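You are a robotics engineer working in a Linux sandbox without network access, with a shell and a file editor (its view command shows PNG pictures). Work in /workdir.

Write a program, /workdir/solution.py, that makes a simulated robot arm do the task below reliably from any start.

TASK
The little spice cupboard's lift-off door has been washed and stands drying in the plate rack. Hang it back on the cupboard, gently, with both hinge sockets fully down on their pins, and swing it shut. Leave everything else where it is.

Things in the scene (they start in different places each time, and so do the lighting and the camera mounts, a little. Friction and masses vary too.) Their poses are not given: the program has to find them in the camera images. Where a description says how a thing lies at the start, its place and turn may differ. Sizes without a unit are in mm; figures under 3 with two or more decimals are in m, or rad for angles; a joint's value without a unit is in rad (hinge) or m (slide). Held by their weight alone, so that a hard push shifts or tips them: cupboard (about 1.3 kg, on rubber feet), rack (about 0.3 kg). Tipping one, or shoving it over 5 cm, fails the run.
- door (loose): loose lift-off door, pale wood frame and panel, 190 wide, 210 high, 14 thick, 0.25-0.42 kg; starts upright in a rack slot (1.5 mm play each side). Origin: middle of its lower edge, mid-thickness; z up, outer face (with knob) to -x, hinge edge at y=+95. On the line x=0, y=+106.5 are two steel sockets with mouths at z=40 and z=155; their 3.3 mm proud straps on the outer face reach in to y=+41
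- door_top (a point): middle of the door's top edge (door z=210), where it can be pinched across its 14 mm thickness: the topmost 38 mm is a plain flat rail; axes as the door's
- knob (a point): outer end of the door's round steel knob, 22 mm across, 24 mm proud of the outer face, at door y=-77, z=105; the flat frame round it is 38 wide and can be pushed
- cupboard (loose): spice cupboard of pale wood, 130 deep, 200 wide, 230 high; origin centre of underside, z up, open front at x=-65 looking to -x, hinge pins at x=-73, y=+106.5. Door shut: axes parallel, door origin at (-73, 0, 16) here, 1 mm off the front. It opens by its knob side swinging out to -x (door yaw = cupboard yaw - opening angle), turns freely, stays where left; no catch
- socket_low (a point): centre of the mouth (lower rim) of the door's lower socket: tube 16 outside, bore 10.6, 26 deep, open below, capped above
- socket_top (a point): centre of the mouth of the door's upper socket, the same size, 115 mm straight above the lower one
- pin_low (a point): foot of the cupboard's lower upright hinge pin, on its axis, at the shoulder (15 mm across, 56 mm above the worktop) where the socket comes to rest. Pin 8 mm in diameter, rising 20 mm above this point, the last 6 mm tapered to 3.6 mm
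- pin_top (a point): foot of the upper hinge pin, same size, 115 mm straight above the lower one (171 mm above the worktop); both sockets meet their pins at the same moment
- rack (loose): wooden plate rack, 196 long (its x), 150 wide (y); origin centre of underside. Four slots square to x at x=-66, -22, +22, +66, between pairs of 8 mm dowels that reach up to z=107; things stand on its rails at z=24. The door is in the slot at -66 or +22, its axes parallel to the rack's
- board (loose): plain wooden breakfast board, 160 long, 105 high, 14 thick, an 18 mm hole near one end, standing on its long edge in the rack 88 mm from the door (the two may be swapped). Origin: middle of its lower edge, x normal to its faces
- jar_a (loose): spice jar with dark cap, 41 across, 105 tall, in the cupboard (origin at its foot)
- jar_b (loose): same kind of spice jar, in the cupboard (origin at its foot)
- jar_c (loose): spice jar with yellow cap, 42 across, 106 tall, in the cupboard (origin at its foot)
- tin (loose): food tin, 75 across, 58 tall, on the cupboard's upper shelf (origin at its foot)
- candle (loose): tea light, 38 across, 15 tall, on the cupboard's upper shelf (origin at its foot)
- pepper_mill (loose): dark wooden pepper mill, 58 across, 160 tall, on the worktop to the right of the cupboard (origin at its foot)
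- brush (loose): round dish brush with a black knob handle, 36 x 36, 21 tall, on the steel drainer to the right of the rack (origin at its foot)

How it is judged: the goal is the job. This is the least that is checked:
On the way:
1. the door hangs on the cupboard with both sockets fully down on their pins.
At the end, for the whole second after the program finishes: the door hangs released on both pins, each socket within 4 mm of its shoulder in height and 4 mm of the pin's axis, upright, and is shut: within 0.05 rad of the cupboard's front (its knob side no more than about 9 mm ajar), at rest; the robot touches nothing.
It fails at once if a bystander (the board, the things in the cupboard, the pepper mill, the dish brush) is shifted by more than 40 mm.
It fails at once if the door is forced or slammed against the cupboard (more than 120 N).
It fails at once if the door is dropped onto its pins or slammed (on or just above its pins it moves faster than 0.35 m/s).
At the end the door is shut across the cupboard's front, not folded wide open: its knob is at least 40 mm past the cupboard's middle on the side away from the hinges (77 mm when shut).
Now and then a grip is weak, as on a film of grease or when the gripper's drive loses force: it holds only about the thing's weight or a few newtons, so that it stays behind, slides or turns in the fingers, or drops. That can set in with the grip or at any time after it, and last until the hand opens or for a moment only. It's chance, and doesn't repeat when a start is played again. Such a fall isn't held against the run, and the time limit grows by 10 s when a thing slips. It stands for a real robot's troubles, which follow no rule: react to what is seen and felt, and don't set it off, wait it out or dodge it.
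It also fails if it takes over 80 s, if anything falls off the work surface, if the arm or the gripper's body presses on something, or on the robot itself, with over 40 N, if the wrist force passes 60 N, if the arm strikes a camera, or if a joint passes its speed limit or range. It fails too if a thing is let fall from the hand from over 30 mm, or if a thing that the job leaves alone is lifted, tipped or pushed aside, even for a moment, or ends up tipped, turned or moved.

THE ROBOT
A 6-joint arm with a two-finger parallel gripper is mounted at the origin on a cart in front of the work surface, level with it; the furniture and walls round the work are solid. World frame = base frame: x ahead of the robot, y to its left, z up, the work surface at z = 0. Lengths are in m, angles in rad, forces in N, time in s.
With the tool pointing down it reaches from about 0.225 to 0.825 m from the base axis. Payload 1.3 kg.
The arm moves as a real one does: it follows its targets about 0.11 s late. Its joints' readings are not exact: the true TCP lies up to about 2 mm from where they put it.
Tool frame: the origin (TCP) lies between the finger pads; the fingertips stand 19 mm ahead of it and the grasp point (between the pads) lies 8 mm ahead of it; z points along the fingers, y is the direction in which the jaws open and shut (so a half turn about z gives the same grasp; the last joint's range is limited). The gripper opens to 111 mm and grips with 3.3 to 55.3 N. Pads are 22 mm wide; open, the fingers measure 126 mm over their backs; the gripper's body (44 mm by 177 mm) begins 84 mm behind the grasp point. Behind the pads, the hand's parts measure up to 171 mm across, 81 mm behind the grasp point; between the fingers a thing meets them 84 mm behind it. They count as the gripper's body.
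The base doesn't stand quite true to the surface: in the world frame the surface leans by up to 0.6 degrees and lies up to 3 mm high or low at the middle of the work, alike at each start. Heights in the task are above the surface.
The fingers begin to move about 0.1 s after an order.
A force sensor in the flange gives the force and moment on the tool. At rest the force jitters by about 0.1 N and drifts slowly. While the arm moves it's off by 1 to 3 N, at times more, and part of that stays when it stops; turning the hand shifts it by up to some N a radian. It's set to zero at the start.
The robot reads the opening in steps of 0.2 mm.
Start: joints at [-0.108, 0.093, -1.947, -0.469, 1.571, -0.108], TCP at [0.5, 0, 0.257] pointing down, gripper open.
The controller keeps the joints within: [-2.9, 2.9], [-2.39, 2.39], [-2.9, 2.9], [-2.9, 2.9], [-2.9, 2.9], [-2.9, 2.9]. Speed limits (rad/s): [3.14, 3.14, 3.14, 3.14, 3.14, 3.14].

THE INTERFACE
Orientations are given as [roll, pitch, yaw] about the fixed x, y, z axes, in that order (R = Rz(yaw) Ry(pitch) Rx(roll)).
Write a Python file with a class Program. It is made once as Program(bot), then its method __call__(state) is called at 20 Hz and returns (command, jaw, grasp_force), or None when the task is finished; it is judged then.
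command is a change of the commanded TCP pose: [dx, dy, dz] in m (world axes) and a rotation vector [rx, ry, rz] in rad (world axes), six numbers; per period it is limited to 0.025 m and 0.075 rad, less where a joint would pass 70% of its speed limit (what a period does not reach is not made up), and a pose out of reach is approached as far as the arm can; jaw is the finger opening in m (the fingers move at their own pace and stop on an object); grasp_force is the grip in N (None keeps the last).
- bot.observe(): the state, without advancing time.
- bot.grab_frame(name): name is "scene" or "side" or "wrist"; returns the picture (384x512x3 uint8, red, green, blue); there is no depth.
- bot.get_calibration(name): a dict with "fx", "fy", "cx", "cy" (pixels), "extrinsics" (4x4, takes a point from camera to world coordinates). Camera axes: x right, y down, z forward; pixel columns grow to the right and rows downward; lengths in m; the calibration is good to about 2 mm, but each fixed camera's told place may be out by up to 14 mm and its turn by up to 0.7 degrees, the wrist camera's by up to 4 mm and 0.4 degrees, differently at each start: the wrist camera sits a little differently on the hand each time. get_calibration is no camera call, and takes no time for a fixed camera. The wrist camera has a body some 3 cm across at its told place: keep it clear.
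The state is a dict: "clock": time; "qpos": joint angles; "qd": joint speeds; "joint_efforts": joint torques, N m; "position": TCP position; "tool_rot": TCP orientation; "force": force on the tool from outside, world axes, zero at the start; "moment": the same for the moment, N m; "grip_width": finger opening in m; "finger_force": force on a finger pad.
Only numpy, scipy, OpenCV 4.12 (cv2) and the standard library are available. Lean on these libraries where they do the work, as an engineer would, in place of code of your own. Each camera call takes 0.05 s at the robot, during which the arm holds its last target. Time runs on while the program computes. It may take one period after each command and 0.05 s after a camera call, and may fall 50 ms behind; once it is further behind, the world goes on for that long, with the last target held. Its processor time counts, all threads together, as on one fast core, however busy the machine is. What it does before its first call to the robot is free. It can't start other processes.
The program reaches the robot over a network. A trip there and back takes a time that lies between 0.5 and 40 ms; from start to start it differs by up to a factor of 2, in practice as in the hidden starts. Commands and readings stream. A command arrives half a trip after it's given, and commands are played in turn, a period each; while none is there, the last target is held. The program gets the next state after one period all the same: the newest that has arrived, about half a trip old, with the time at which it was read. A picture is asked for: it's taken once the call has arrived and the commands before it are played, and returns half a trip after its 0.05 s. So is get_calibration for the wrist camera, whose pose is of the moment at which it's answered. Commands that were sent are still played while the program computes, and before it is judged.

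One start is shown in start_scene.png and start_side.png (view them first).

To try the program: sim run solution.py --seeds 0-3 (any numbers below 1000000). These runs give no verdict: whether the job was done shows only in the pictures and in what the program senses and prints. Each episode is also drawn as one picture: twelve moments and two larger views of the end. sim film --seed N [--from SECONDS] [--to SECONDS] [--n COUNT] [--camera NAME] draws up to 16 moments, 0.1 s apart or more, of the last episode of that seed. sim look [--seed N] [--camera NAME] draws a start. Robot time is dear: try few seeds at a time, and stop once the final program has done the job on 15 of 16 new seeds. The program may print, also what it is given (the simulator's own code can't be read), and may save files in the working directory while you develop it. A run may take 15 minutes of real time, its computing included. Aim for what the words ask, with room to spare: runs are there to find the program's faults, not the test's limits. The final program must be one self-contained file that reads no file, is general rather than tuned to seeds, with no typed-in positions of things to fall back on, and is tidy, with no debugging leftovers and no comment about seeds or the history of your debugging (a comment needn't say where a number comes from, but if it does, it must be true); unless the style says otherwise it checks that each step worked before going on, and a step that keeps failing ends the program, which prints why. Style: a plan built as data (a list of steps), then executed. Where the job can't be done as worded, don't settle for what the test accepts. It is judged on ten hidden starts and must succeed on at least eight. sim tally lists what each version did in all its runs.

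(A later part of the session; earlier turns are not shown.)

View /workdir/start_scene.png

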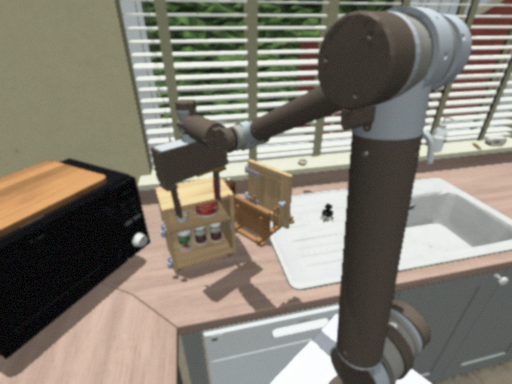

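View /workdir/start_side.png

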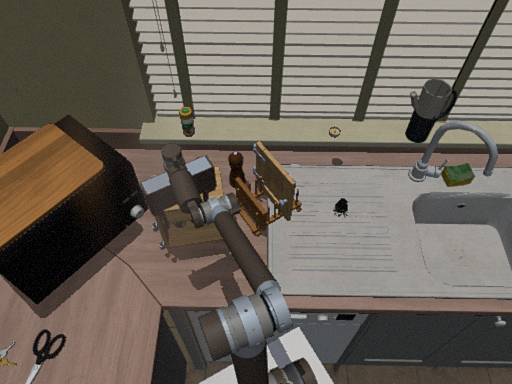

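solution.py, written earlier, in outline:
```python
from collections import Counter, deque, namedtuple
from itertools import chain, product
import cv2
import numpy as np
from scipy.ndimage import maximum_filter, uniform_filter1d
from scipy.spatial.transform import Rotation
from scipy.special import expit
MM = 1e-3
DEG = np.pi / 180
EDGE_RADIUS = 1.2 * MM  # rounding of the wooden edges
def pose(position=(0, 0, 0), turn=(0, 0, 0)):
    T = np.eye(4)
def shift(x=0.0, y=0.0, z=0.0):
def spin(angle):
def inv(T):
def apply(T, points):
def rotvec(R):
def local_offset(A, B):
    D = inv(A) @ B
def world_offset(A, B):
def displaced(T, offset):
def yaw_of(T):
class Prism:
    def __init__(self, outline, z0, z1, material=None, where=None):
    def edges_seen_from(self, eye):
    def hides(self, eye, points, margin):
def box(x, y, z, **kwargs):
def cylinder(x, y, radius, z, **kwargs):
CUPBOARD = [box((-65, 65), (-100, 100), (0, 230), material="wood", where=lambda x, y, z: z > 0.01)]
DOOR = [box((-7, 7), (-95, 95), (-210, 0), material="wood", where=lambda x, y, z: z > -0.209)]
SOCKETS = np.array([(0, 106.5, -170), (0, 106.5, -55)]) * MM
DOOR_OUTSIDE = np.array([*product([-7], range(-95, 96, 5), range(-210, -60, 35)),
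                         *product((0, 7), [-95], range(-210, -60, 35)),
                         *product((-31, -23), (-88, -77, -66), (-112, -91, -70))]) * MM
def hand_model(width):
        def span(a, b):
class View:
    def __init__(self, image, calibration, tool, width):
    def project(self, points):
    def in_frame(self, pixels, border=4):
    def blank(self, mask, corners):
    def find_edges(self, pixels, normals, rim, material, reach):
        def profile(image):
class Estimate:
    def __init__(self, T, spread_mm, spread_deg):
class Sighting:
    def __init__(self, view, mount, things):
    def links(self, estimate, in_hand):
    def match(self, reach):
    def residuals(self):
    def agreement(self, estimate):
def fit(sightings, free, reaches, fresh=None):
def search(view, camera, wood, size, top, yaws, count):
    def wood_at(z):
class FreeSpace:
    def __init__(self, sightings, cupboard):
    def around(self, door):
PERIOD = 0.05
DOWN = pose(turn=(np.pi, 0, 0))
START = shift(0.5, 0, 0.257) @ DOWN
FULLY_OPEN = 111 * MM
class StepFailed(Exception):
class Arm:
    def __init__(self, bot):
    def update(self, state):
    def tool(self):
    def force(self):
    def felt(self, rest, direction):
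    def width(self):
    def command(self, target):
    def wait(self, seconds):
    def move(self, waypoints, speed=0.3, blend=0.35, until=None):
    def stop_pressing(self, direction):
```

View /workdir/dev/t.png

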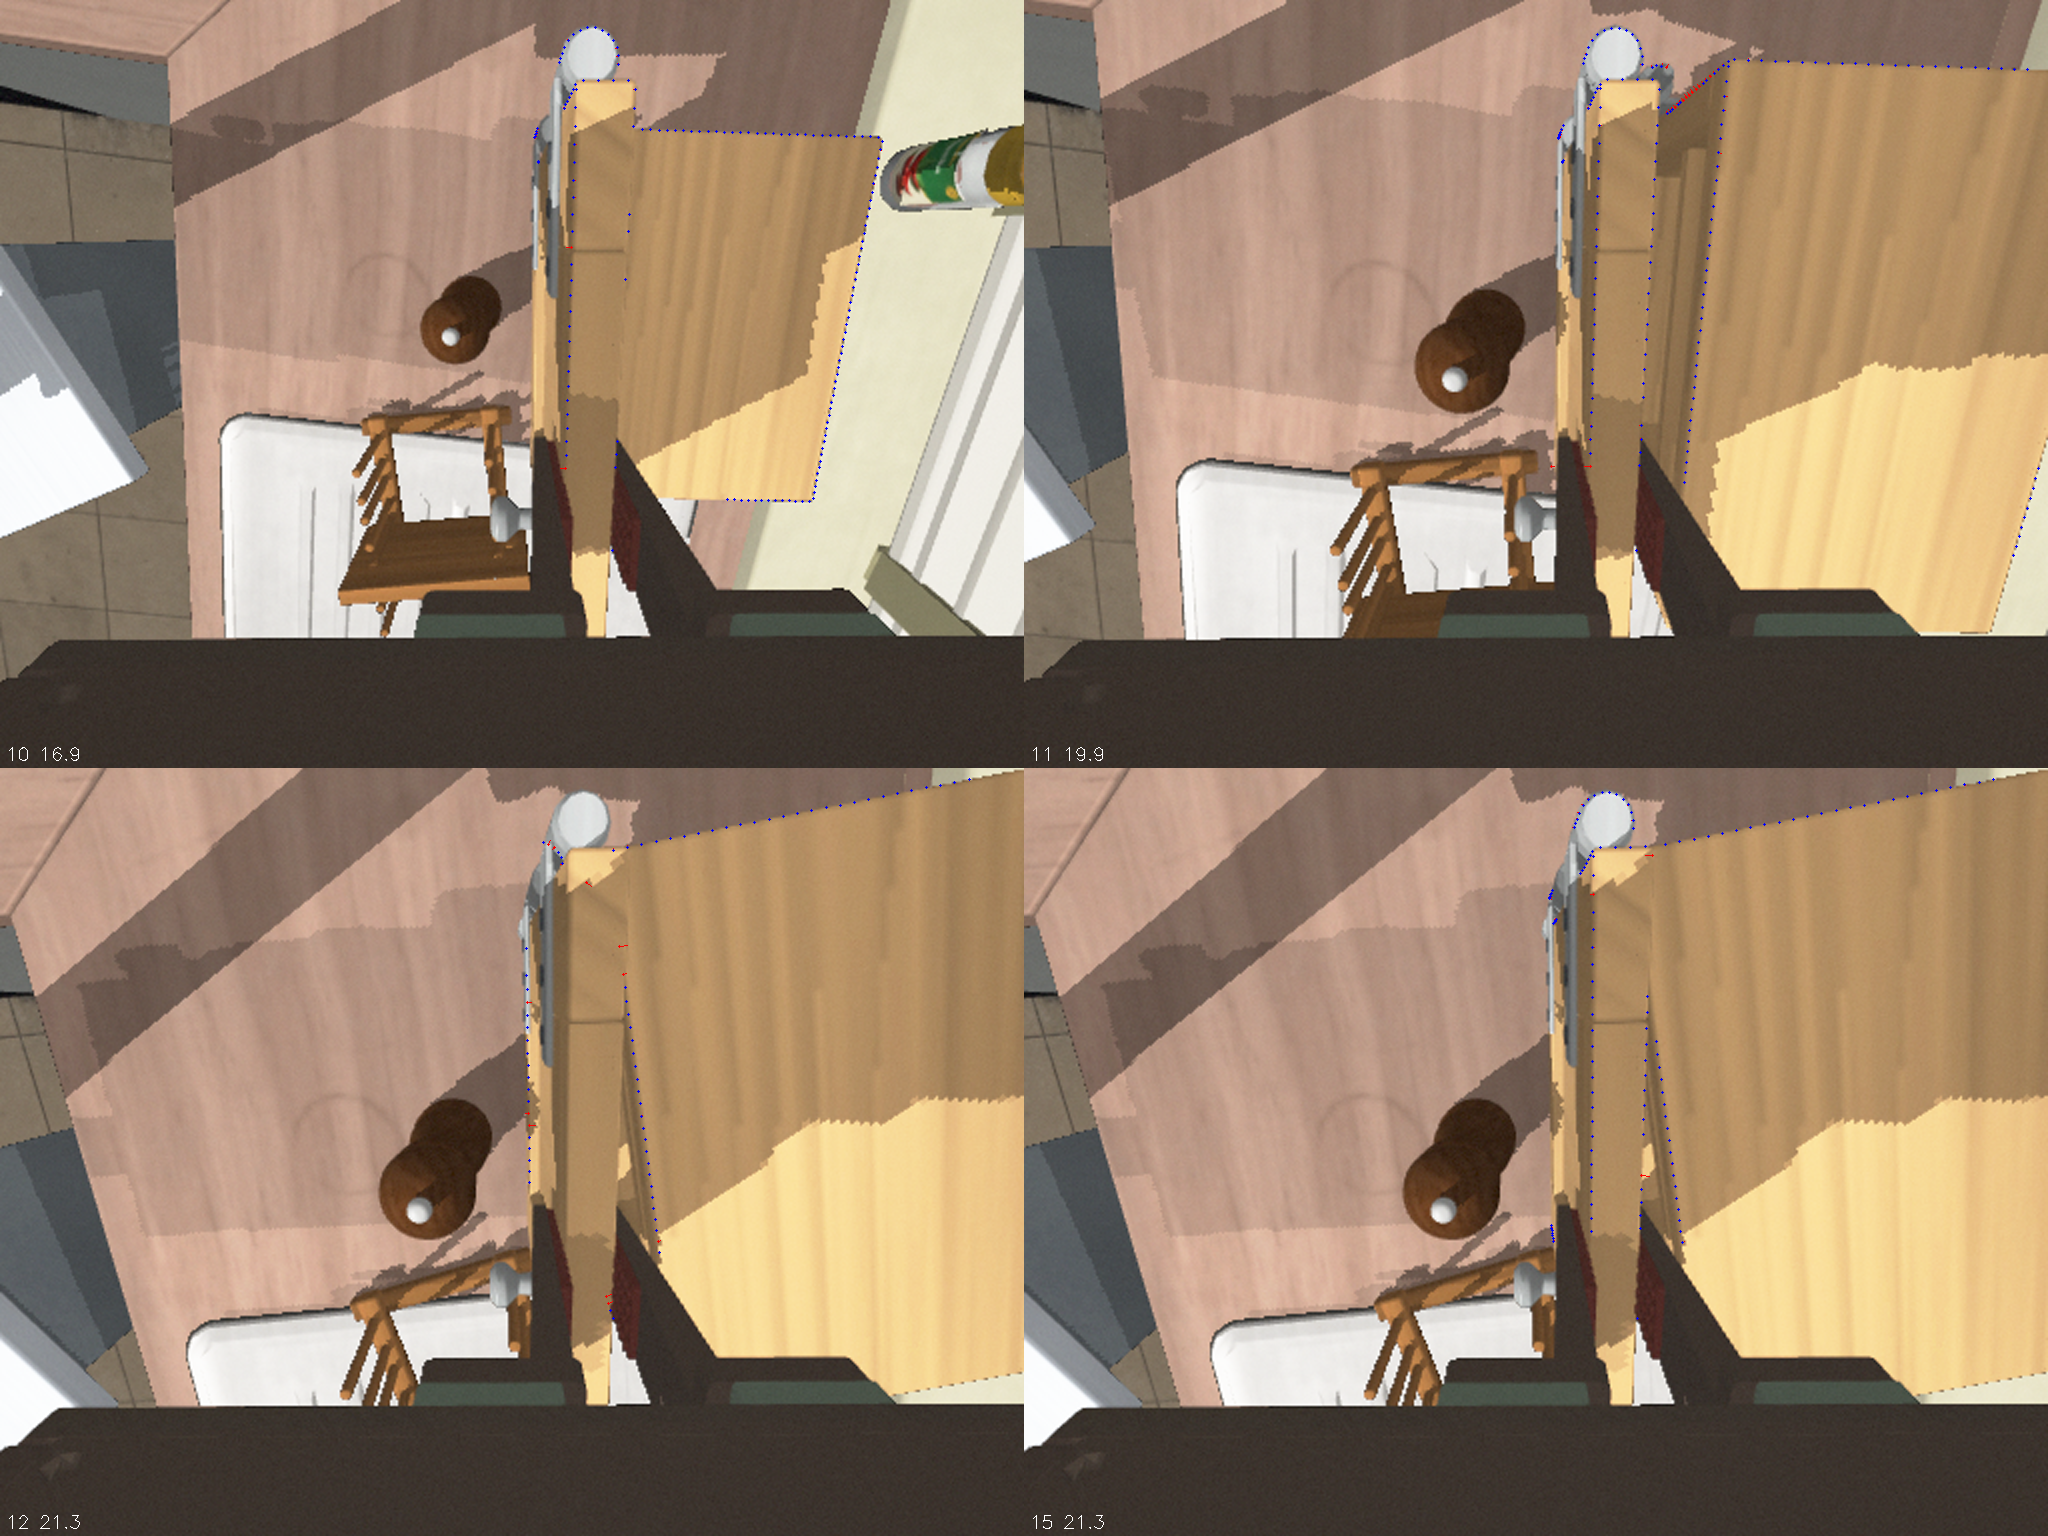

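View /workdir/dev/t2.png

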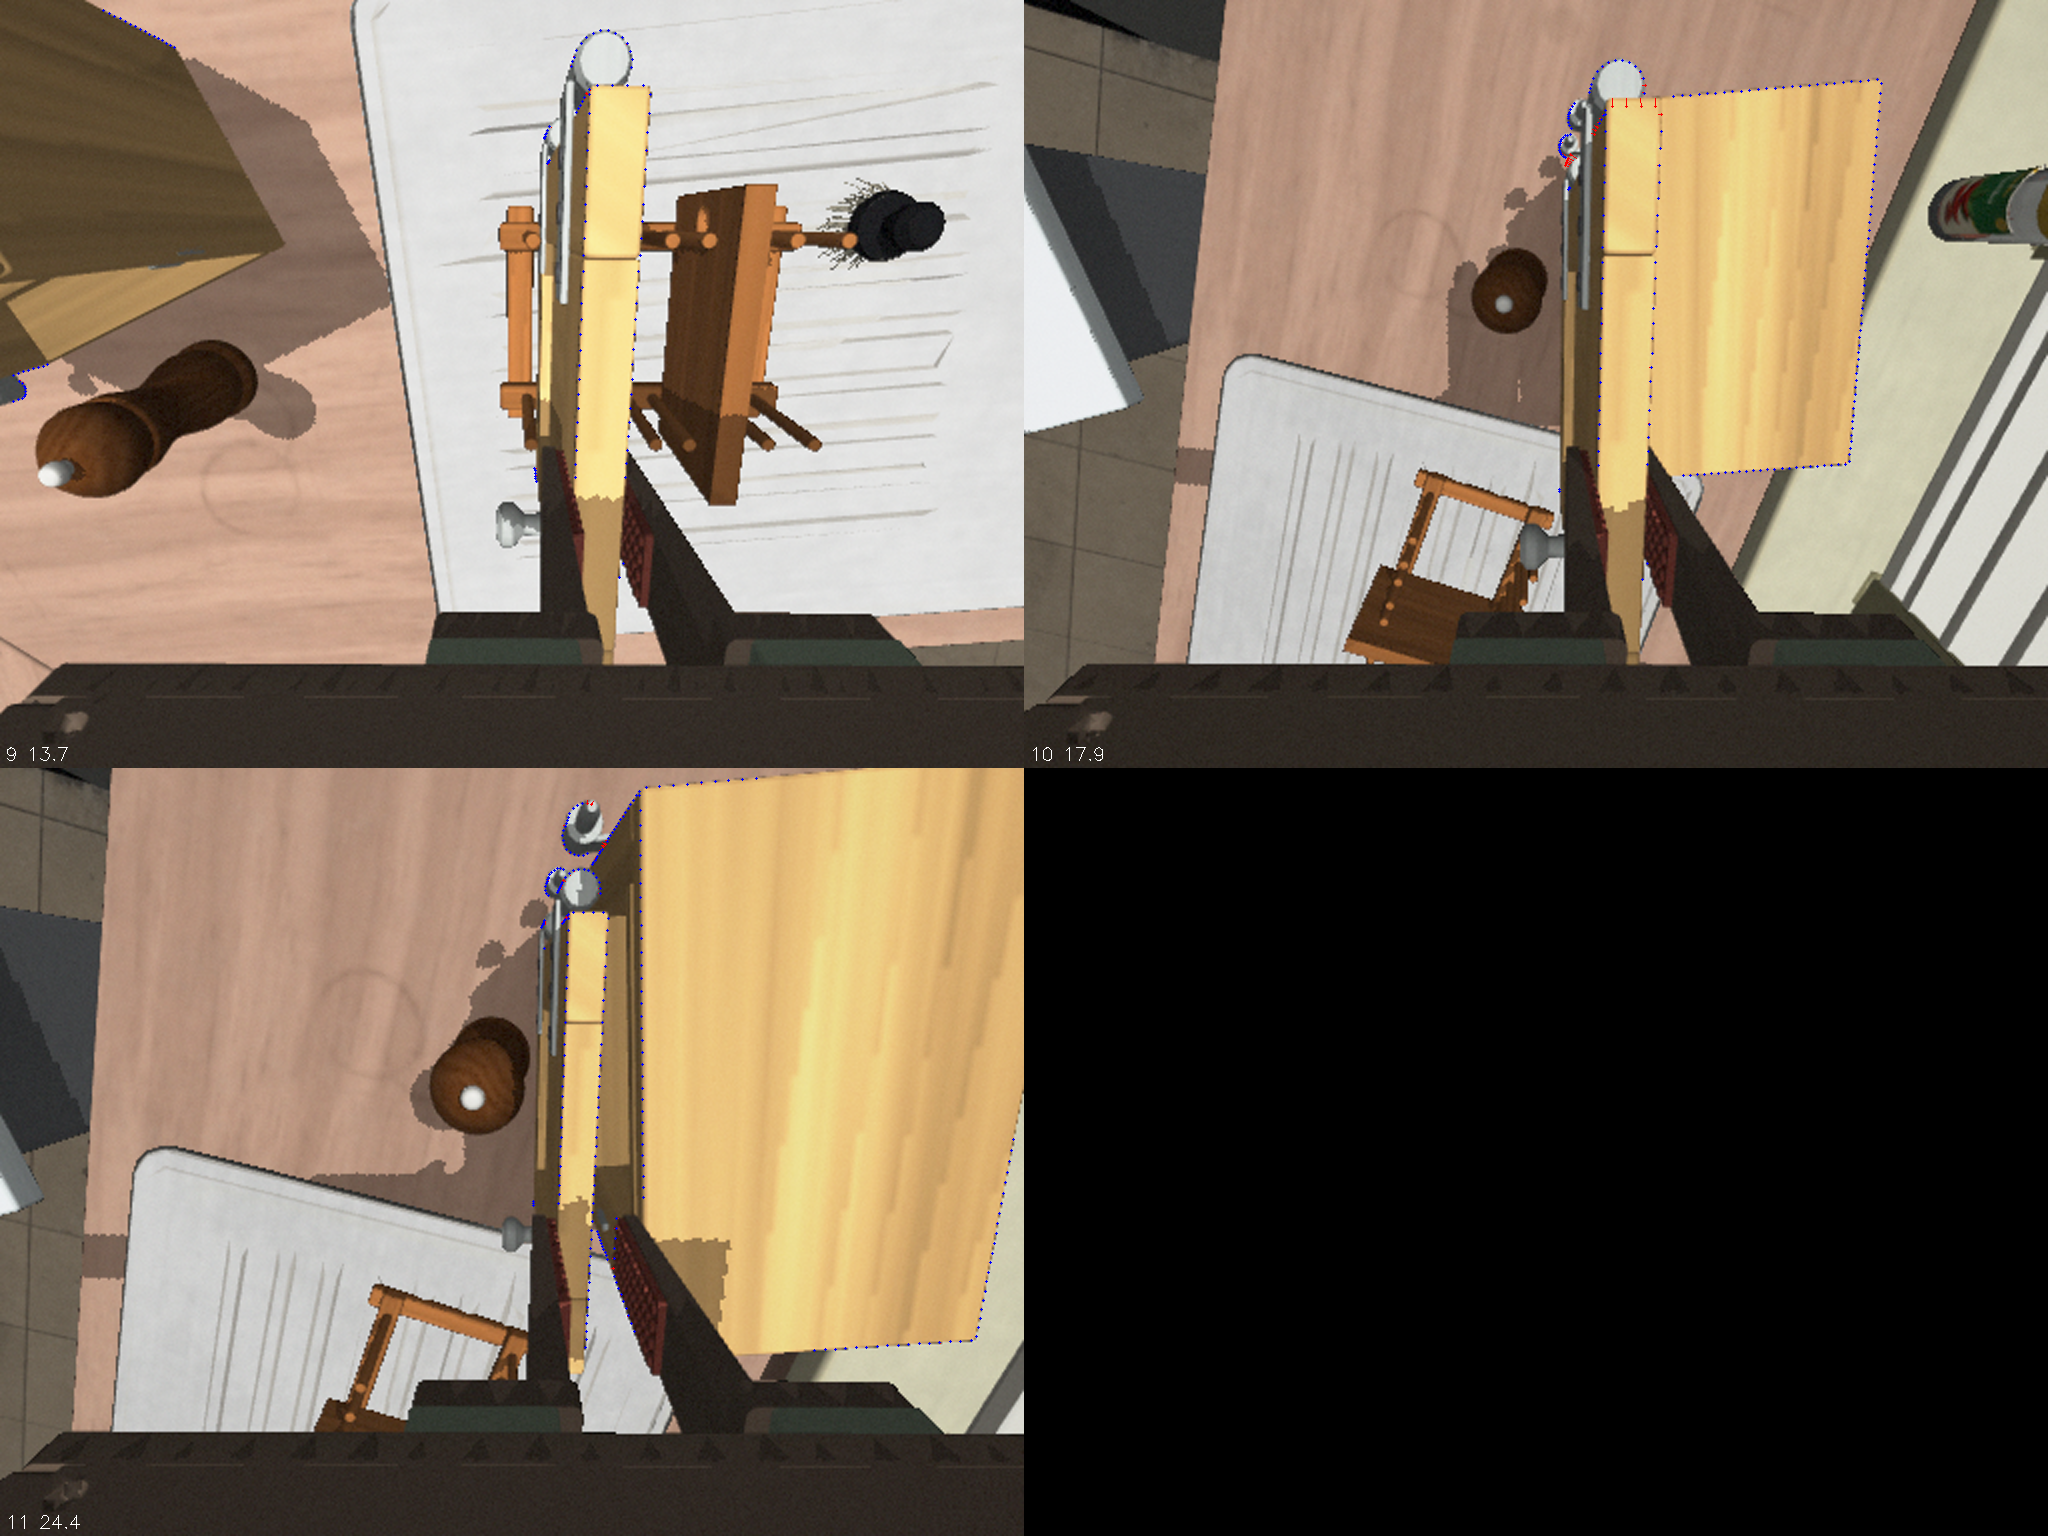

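```bash
cd /workdir && python3 - <<'E'
import pickle,sys,numpy as np
from solution import *
np.set_printoptions(precision=1,suppress=True,linewidth=200)
L=pickle.load(open('dev/logs/7289270.pkl','rb'))
for t0,t1 in ((19.9,21.0),(33.3,34.5),(60.5,61.6)):
    r=[r for _,r in L['sight'] if r['t']<=t0+.1][-1]; C=r['things'][0][0]; H=r['things'][1][0]
    corr=world_offset(r['tool'],r['arm']); ref=None
    for st,T,j in L['states']:
        if t0<=st['clock']<=t1:
            tool=pose(st['position'],Rotation.from_euler('xyz',st['tool_rot']).as_rotvec())
            D=inv(C)@displaced(tool,corr)@H
            F,M=np.array(st['force']),np.array(st['moment'])
            if ref is None: ref=F,M
            R=C[:3,:3].T
            print('%.2f'%st['clock'],'corner',apply(D,(.007,.095,-.21))*1000,'sock',apply(D,SOCKETS[0])*1000,'F',R@(F-ref[0]),'M',R@(M-ref[1])*100,'tcp',apply(inv(C),st['position'])*1000)
    print()
E
python3 dev/show.py 7259800 s 13.7 18 1 | awk '{print $1,$NF,$(NF-1)}' | tr '\n' ';' | cut -c1-1500
```

```text
20.02 corner [-94.1  82.6  61.1] sock [-101.3   94.   101. ] F [0. 0. 0.] M [0. 0. 0.] tcp [-97.3 -27.7 260.7]
20.07 corner [-93.8  82.6  61.1] sock [-101.1   94.1  101. ] F [ 0.  -0.2 -0.1] M [ 1.   1.2 -2.1] tcp [-97.3 -27.6 260.7]
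20.12 corner [-92.9  82.6  61.1] sock [-100.1   94.2  101.1] F [-0.2 -0.1 -0.2] M [1.9 0.7 1. ] tcp [-97.3 -27.6 260.8]
20.17 corner [-90.7  82.5  60.9] sock [-97.6  94.2 100.9] F [-0.2 -0.8 -0. ] M [-1.2  0.4  0.1] tcp [-97.2 -27.5 260.6]
20.22 corner [-87.5  82.7  60.3] sock [-94.   94.6 100.2] F [-0.  -0.5 -0.1] M [-2.4 -0.2 -0.2] tcp [-97.1 -27.1 259.9]
20.27 corner [-84.2  83.6  59.3] sock [-90.3  95.7  99.3] F [ 0.3 -0.1 -0.2] M [-14.7   0.    0.6] tcp [-97.2 -25.6 259.1]
20.32 corner [-80.8  86.4  58.9] sock [-86.3  98.6  98.9] F [ 0.1  0.4 -0.2] M [5.8 0.1 1. ] tcp [-97.4 -22.7 258.4]
20.37 corner [-77.3  88.4  58.3] sock [-82.3 100.8  98.3] F [ 0.3 -0.5  0.1] M [1.8 0.3 0.8] tcp [-97.5 -20.  257.8]
20.42 corner [-74.   90.3  57.7] sock [-78.8 102.9  97.7] F [ 0.  -0.6 -0.7] M [-1.7  2.   1.6] tcp [-97.3 -17.5 257.2]
20.47 corner [-71.1  92.6  57.3] sock [-75.7 105.2  97.3] F [-0.  -0.  -0.3] M [5.7 2.7 0.6] tcp [-96.8 -14.9 256.7]
20.52 corner [-68.6  94.6  56.9] sock [-73.3 107.3  96.9] F [0.8 0.3 0.9] M [-0.1 -7.3 -3.8] tcp [-96.  -12.6 256.2]
20.57 corner [-68.8  97.   55.7] sock [-73.6 109.6  95.7] F [0.3 1.1 1.2] M [ 7.1  5.9 -0.2] tcp [-95.8 -10.7 254.8]
20.62 corner [-68.5  96.2  53.3] sock [-73.3 108.8  93.3] F [-0.9 -1.1  3. ] M [ 7.8 19.1  1.2] tcp [-95.6 -11.5 252.4]
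20.67 corner [-67.5  97.3  53.6] sock [-72.5 109.5  93.7] F [-1.3 -1.2  5.1] M [ 3.9 62.  18.3] tcp [-94.6 -12.1 251.8]
20.72 corner [-66.6  97.2  52.9] sock [-71.6 109.2  93.1] F [-3.7 -1.6  8.2] M [ 28.1 117.2  37.2] tcp [-94.1 -13.5 250.3]
20.77 corner [-65.3  95.5  51.7] sock [-70.3 107.5  91.9] F [-4.8 -3.9 12.4] M [ 25.6 156.6  50.5] tcp [-93.4 -14.9 249.2]
20.82 corner [-64.1  95.7  51.9] sock [-69.4 107.8  92. ] F [-5.9 -3.1 14.8] M [  6.5 193.5  61.8] tcp [-92.9 -14.2 249.6]
20.87 corner [-63.5  95.   51.5] sock [-68.8 107.1  91.6] F [-5.6 -4.3 13.6] M [ 15.3 184.6  66.7] tcp [-92.6 -15.  249. ]
20.92 corner [-62.9  94.3  51.1] sock [-68.3 106.5  91.1] F [-5.7 -5.6 15.6] M [  7.4 192.5  63.6] tcp [-92.3 -15.5 248.7]
20.97 corner [-62.7  94.9  51.5] sock [-68.2 107.   91.5] F [-5.6 -4.3 16.1] M [  1.  200.5  62.2] tcp [-92.3 -14.8 249.1]

33.40 corner [-92.2  82.6  64.5] sock [-99.7  94.1 104.4] F [0. 0. 0.] M [0. 0. 0.] tcp [-97.  -27.8 264.1]
33.45 corner [-92.   82.6  64.4] sock [-99.4  94.1 104.4] F [-0.5 -0.1  0.4] M [-1.5  1.9  1.2] tcp [-97.  -27.8 264. ]
33.50 corner [-91.   82.6  64. ] sock [-98.4  94.1 104. ] F [0.1 0.2 0.5] M [-0.5 -5.3  1.1] tcp [-96.8 -27.8 263.6]
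33.55 corner [-89.8  82.6  63.2] sock [-96.9  94.2 103.2] F [ 0.2 -0.  -0.4] M [-0.7  2.1  1.5] tcp [-97.  -27.8 262.8]
33.60 corner [-87.6  82.6  62.8] sock [-94.4  94.4 102.7] F [0.  0.4 0. ] M [-3.5  0.2  0.8] tcp [-96.9 -27.6 262.4]
33.65 corner [-83.7  82.9  62.8] sock [-90.   94.9 102.7] F [-0.4 -0.2  0.2] M [-2.  -0.6 -0.6] tcp [-96.9 -27.  262.2]
33.70 corner [-79.8  83.3  62.6] sock [-85.6  95.5 102.6] F [-0.2  0.   0.3] M [-2.6 -1.4 -0.2] tcp [-97.  -26.2 262. ]
33.75 corner [-76.2  83.6  62.2] sock [-81.5  96.  102.2] F [-0.5 -0.3  0.3] M [-3.  -0.2 -2.5] tcp [-97.2 -25.2 261.6]
33.80 corner [-73.1  84.2  61.8] sock [-78.   96.8 101.8] F [ 0.1  0.1 -0.3] M [-1.  -1.2 -0.6] tcp [-97.3 -24.  261.2]
33.85 corner [-71.1  85.2  61.1] sock [-75.6  97.9 101.1] F [0.2 0.2 0.5] M [ 0.9 12.   0.7] tcp [-97.4 -22.5 260.5]
33.90 corner [-70.7  86.8  60.2] sock [-75.4  99.4 100.2] F [-0.2  0.5 -0.5] M [ 2.5 12.5  1.4] tcp [-97.  -21.1 259.5]
33.95 corner [-69.5  88.4  59.6] sock [-74.2 101.   99.6] F [-1.5  0.1  0.4] M [-2.4 58.1 22.6] tcp [-96.3 -19.5 258.8]
34.00 corner [-68.6  90.6  58. ] sock [-73.3 103.2  98. ] F [-2.1 -0.3  0.9] M [ 3.4 48.8 11.1] tcp [-96.1 -17.4 257. ]
34.05 corner [-67.9  92.9  55.8] sock [-72.8 105.5  95.8] F [ 0.   0.3 -0.1] M [-1.8 22.8  3.5] tcp [-95.8 -14.9 254.9]
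34.10 corner [-68.2  95.5  53.5] sock [-73.1 108.   93.5] F [0.5 1.5 0.1] M [3.5 7.6 2.6] tcp [-96.1 -12.6 252.4]
34.15 corner [-67.5  97.   52.8] sock [-72.4 109.3  92.8] F [-1.9 -1.1  4. ] M [ 8.2 53.7 19.7] tcp [-95.6 -12.2 251.1]
34.20 corner [-66.2  97.2  52.8] sock [-71.3 109.3  92.9] F [-4.2 -1.5  8. ] M [  1.2 124.   42.2] tcp [-94.8 -13.2 250.4]
34.25 corner [-65.3  96.   52. ] sock [-70.3 107.9  92.1] F [-5.6 -2.3 10.3] M [ 40.2 173.7  62.3] tcp [-94.3 -15.3 249. ]
34.30 corner [-63.5  94.3  50.9] sock [-68.7 106.4  91. ] F [-5.4 -4.  13.4] M [ 17.9 168.6  61.6] tcp [-93.4 -16.2 248.2]
34.35 corner [-62.8  95.   51.4] sock [-68.1 107.1  91.5] F [-5.8 -3.2 14. ] M [  8.4 190.   61.1] tcp [-93.2 -15.4 248.8]
34.40 corner [-62.6  94.5  51. ] sock [-68.  106.5  91.1] F [-6.1 -3.9 14.3] M [ 15.8 191.4  67.2] tcp [-93.  -16.  248.3]
34.45 corner [-62.7  94.4  51. ] sock [-68.  106.4  91. ] F [-5.9 -4.  14.4] M [ 10.3 196.   67.2] tcp [-93.1 -16.  248.3]
34.50 corner [-62.5  94.8  51.3] sock [-67.9 106.9  91.4] F [-6.1 -3.4 14.5] M [  5.5 197.5  67. ] tcp [-93.  -15.5 248.6]

60.59 corner [-92.2  82.5  64.4] sock [-99.6  94.  104.4] F [0. 0. 0.] M [0. 0. 0.] tcp [-97.  -27.7 264.1]
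60.64 corner [-92.2  82.5  64.4] sock [-99.6  94.  104.3] F [ 0.1 -0.2  0.2] M [-0.2  1.2  1.2] tcp [-97.  -27.7 264.1]
60.69 corner [-91.5  82.5  64.3] sock [-98.9  94.  104.2] F [ 0.1 -0.4  0.8] M [-2.5  0.3 -0.8] tcp [-96.9 -27.7 264. ]
60.74 corner [-90.4  82.6  63.7] sock [-97.6  94.1 103.6] F [ 0.3 -0.1 -0.2] M [-0.1  0.8  1.4] tcp [-96.9 -27.6 263.4]
60.79 corner [-87.9  82.5  62.9] sock [-94.8  94.3 102.9] F [-0.1 -0.3 -0.3] M [-2.9  2.4  0.1] tcp [-97.  -27.4 262.7]
60.84 corner [-84.1  82.8  62.8] sock [-90.5  94.7 102.8] F [ 0.2  0.2 -0.3] M [-0.9 -1.1  0.1] tcp [-96.9 -26.9 262.5]
60.89 corner [-80.2  83.2  62.8] sock [-86.1  95.3 102.8] F [0.3 0.4 0.4] M [-0.1 -1.8  0.2] tcp [-97.  -26.1 262.4]
60.94 corner [-76.6  83.5  62.4] sock [-82.   95.8 102.4] F [ 0.7 -0.5  0.6] M [-2.3 -0.7  0.8] tcp [-97.2 -25.1 262. ]
60.99 corner [-73.5  84.   61.8] sock [-78.5  96.5 101.8] F [0.3 0.  0.3] M [-1.8 -1.3  1.9] tcp [-97.4 -23.9 261.4]
61.04 corner [-71.2  85.   61.2] sock [-75.9  97.6 101.2] F [0.6 0.4 0.5] M [ 1.9 -1.8  1. ] tcp [-97.5 -22.4 260.8]
61.09 corner [-70.6  86.4  60.2] sock [-75.2  99.  100.3] F [0.  0.5 0.2] M [ 2.3 13.2  4.1] tcp [-97.3 -21.  259.8]
61.14 corner [-69.5  87.9  59.7] sock [-74.2 100.5  99.7] F [0.1 0.3 1.2] M [-4.7 41.4 20.3] tcp [-96.2 -19.6 259.1]
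61.19 corner [-68.8  89.9  58.5] sock [-73.6 102.4  98.5] F [-1.6 -0.2  2. ] M [ 0.  63.5 23.6] tcp [-96.  -17.8 257.7]
61.24 corner [-67.7  92.2  56.3] sock [-72.6 104.7  96.3] F [0.5 0.8 0.4] M [ 5.5 10.6 11.1] tcp [-95.6 -15.5 255.5]
61.29 corner [-67.9  94.1  53.7] sock [-72.8 106.7  93.7] F [0.9 0.5 0.1] M [-5.2  4.9  1.9] tcp [-95.9 -13.3 253. ]
61.34 corner [-68.2  95.4  51. ] sock [-73.1 108.   91. ] F [0.6 1.  1. ] M [-9.3  5.9  1.9] tcp [-96.  -12.  250.4]
61.39 corner [-68.1  94.9  48.3] sock [-72.9 107.5  88.3] F [0.8 0.1 0.4] M [ 1.6 -1.   0.5] tcp [-96.  -12.6 247.6]
61.44 corner [-68.   94.1  45.4] sock [-72.8 106.7  85.4] F [ 1.   0.8 -0. ] M [ 0.7 -1.2  0.7] tcp [-96.  -13.3 244.8]
61.49 corner [-68.3  93.4  42.9] sock [-73.  106.1  82.9] F [0.6 0.1 0. ] M [-1.7 -1.   2.5] tcp [-96.1 -13.8 242.3]
61.54 corner [-68.5  93.4  41.3] sock [-73.1 106.   81.3] F [0.7 0.6 0. ] M [2.8 1.7 1.9] tcp [-96.2 -14.  240.7]
61.59 corner [-68.4  93.1  40.6] sock [-73.1 105.8  80.6] F [ 0.8  0.3 -0. ] M [-2.7  1.2  2.1] tcp [-96.2 -14.1 240.1]

13.81 ff50.0 w13.7;13.86 ff50.0 w13.7;13.91 ff50.0 w13.7;13.96 ff50.0 w13.7;14.01 ff50.0 w13.7;14.06 ff50.0 w13.7;14.11 ff50.0 w13.7;14.16 ff50.0 w13.7;14.21 ff50.0 w13.7;14.26 ff50.0 w13.7;14.31 ff50.0 w13.7;14.36 ff50.0 w13.7;14.41 ff50.0 w13.7;14.46 ff50.0 w13.7;14.51 ff50.0 w13.7;14.56 ff50.0 w13.7;14.61 ff50.0 w13.7;14.66 ff50.0 w13.7;14.71 ff50.0 w13.7;14.76 ff50.0 w13.7;14.81 ff50.0 w13.7;14.86 ff50.0 w13.7;14.91 ff50.0 w13.7;14.96 ff50.0 w13.7;15.01 ff50.0 w13.7;15.06 ff50.0 w13.7;15.11 ff50.0 w13.7;15.16 ff50.0 w13.7;15.21 ff50.0 w13.7;15.26 ff50.0 w13.7;15.31 ff50.0 w13.7;15.36 ff50.0 w13.7;15.41 ff50.0 w13.7;15.46 ff50.0 w13.7;15.51 ff50.0 w13.7;15.56 ff50.0 w13.7;15.61 ff50.0 w13.7;15.66 ff50.0 w13.7;15.71 ff50.0 w13.7;15.76 ff50.0 w13.7;15.81 ff50.0 w13.7;15.86 ff50.0 w13.7;15.91 ff50.0 w13.7;15.96 ff50.0 w13.7;16.01 ff50.0 w13.7;16.06 ff50.0 w13.7;16.11 ff50.0 w13.7;16.16 ff50.0 w13.7;16.21 ff50.0 w13.7;16.26 ff50.0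 w13.7;16.31 ff50.0 w13.7;16.36 ff50.0 w13.7;16.41 ff50.0 w13.7;16.46 ff50.0 w13.7;16.51 ff50.0 w13.7;16.56 ff50.0 w13.7;16.61 ff50.0 w13.7;16.66 ff50.0 w13.7;16.71 ff50.0 w13.7;16.76 ff50.0 w13.7;16.81 ff50.0 w13.7;16.86 ff50.0 w13.7;16.91 ff50.0 w13.7;16.96 ff50.0 w13.7;17.01 ff50.0 w13.7;17.06 ff50.0 w13.7;17.11 ff50.0 w13.7;17.16 ff50.0 w13.7;17.21 ff50.0 w13.7;17.26 ff50.0 w13.7;17.31 ff50.0 w13.7;17.36 ff50.0 w13.7;17.41 ff50.0 w13.7;17.46 ff50.0 w13.7;17.51 ff50.0 w13.7;17.56 ff50.0 w13.7;17.61 ff50.0 w13.7;17.66 ff50.0 w13.7;17.71 ff50.0 w13.7
```

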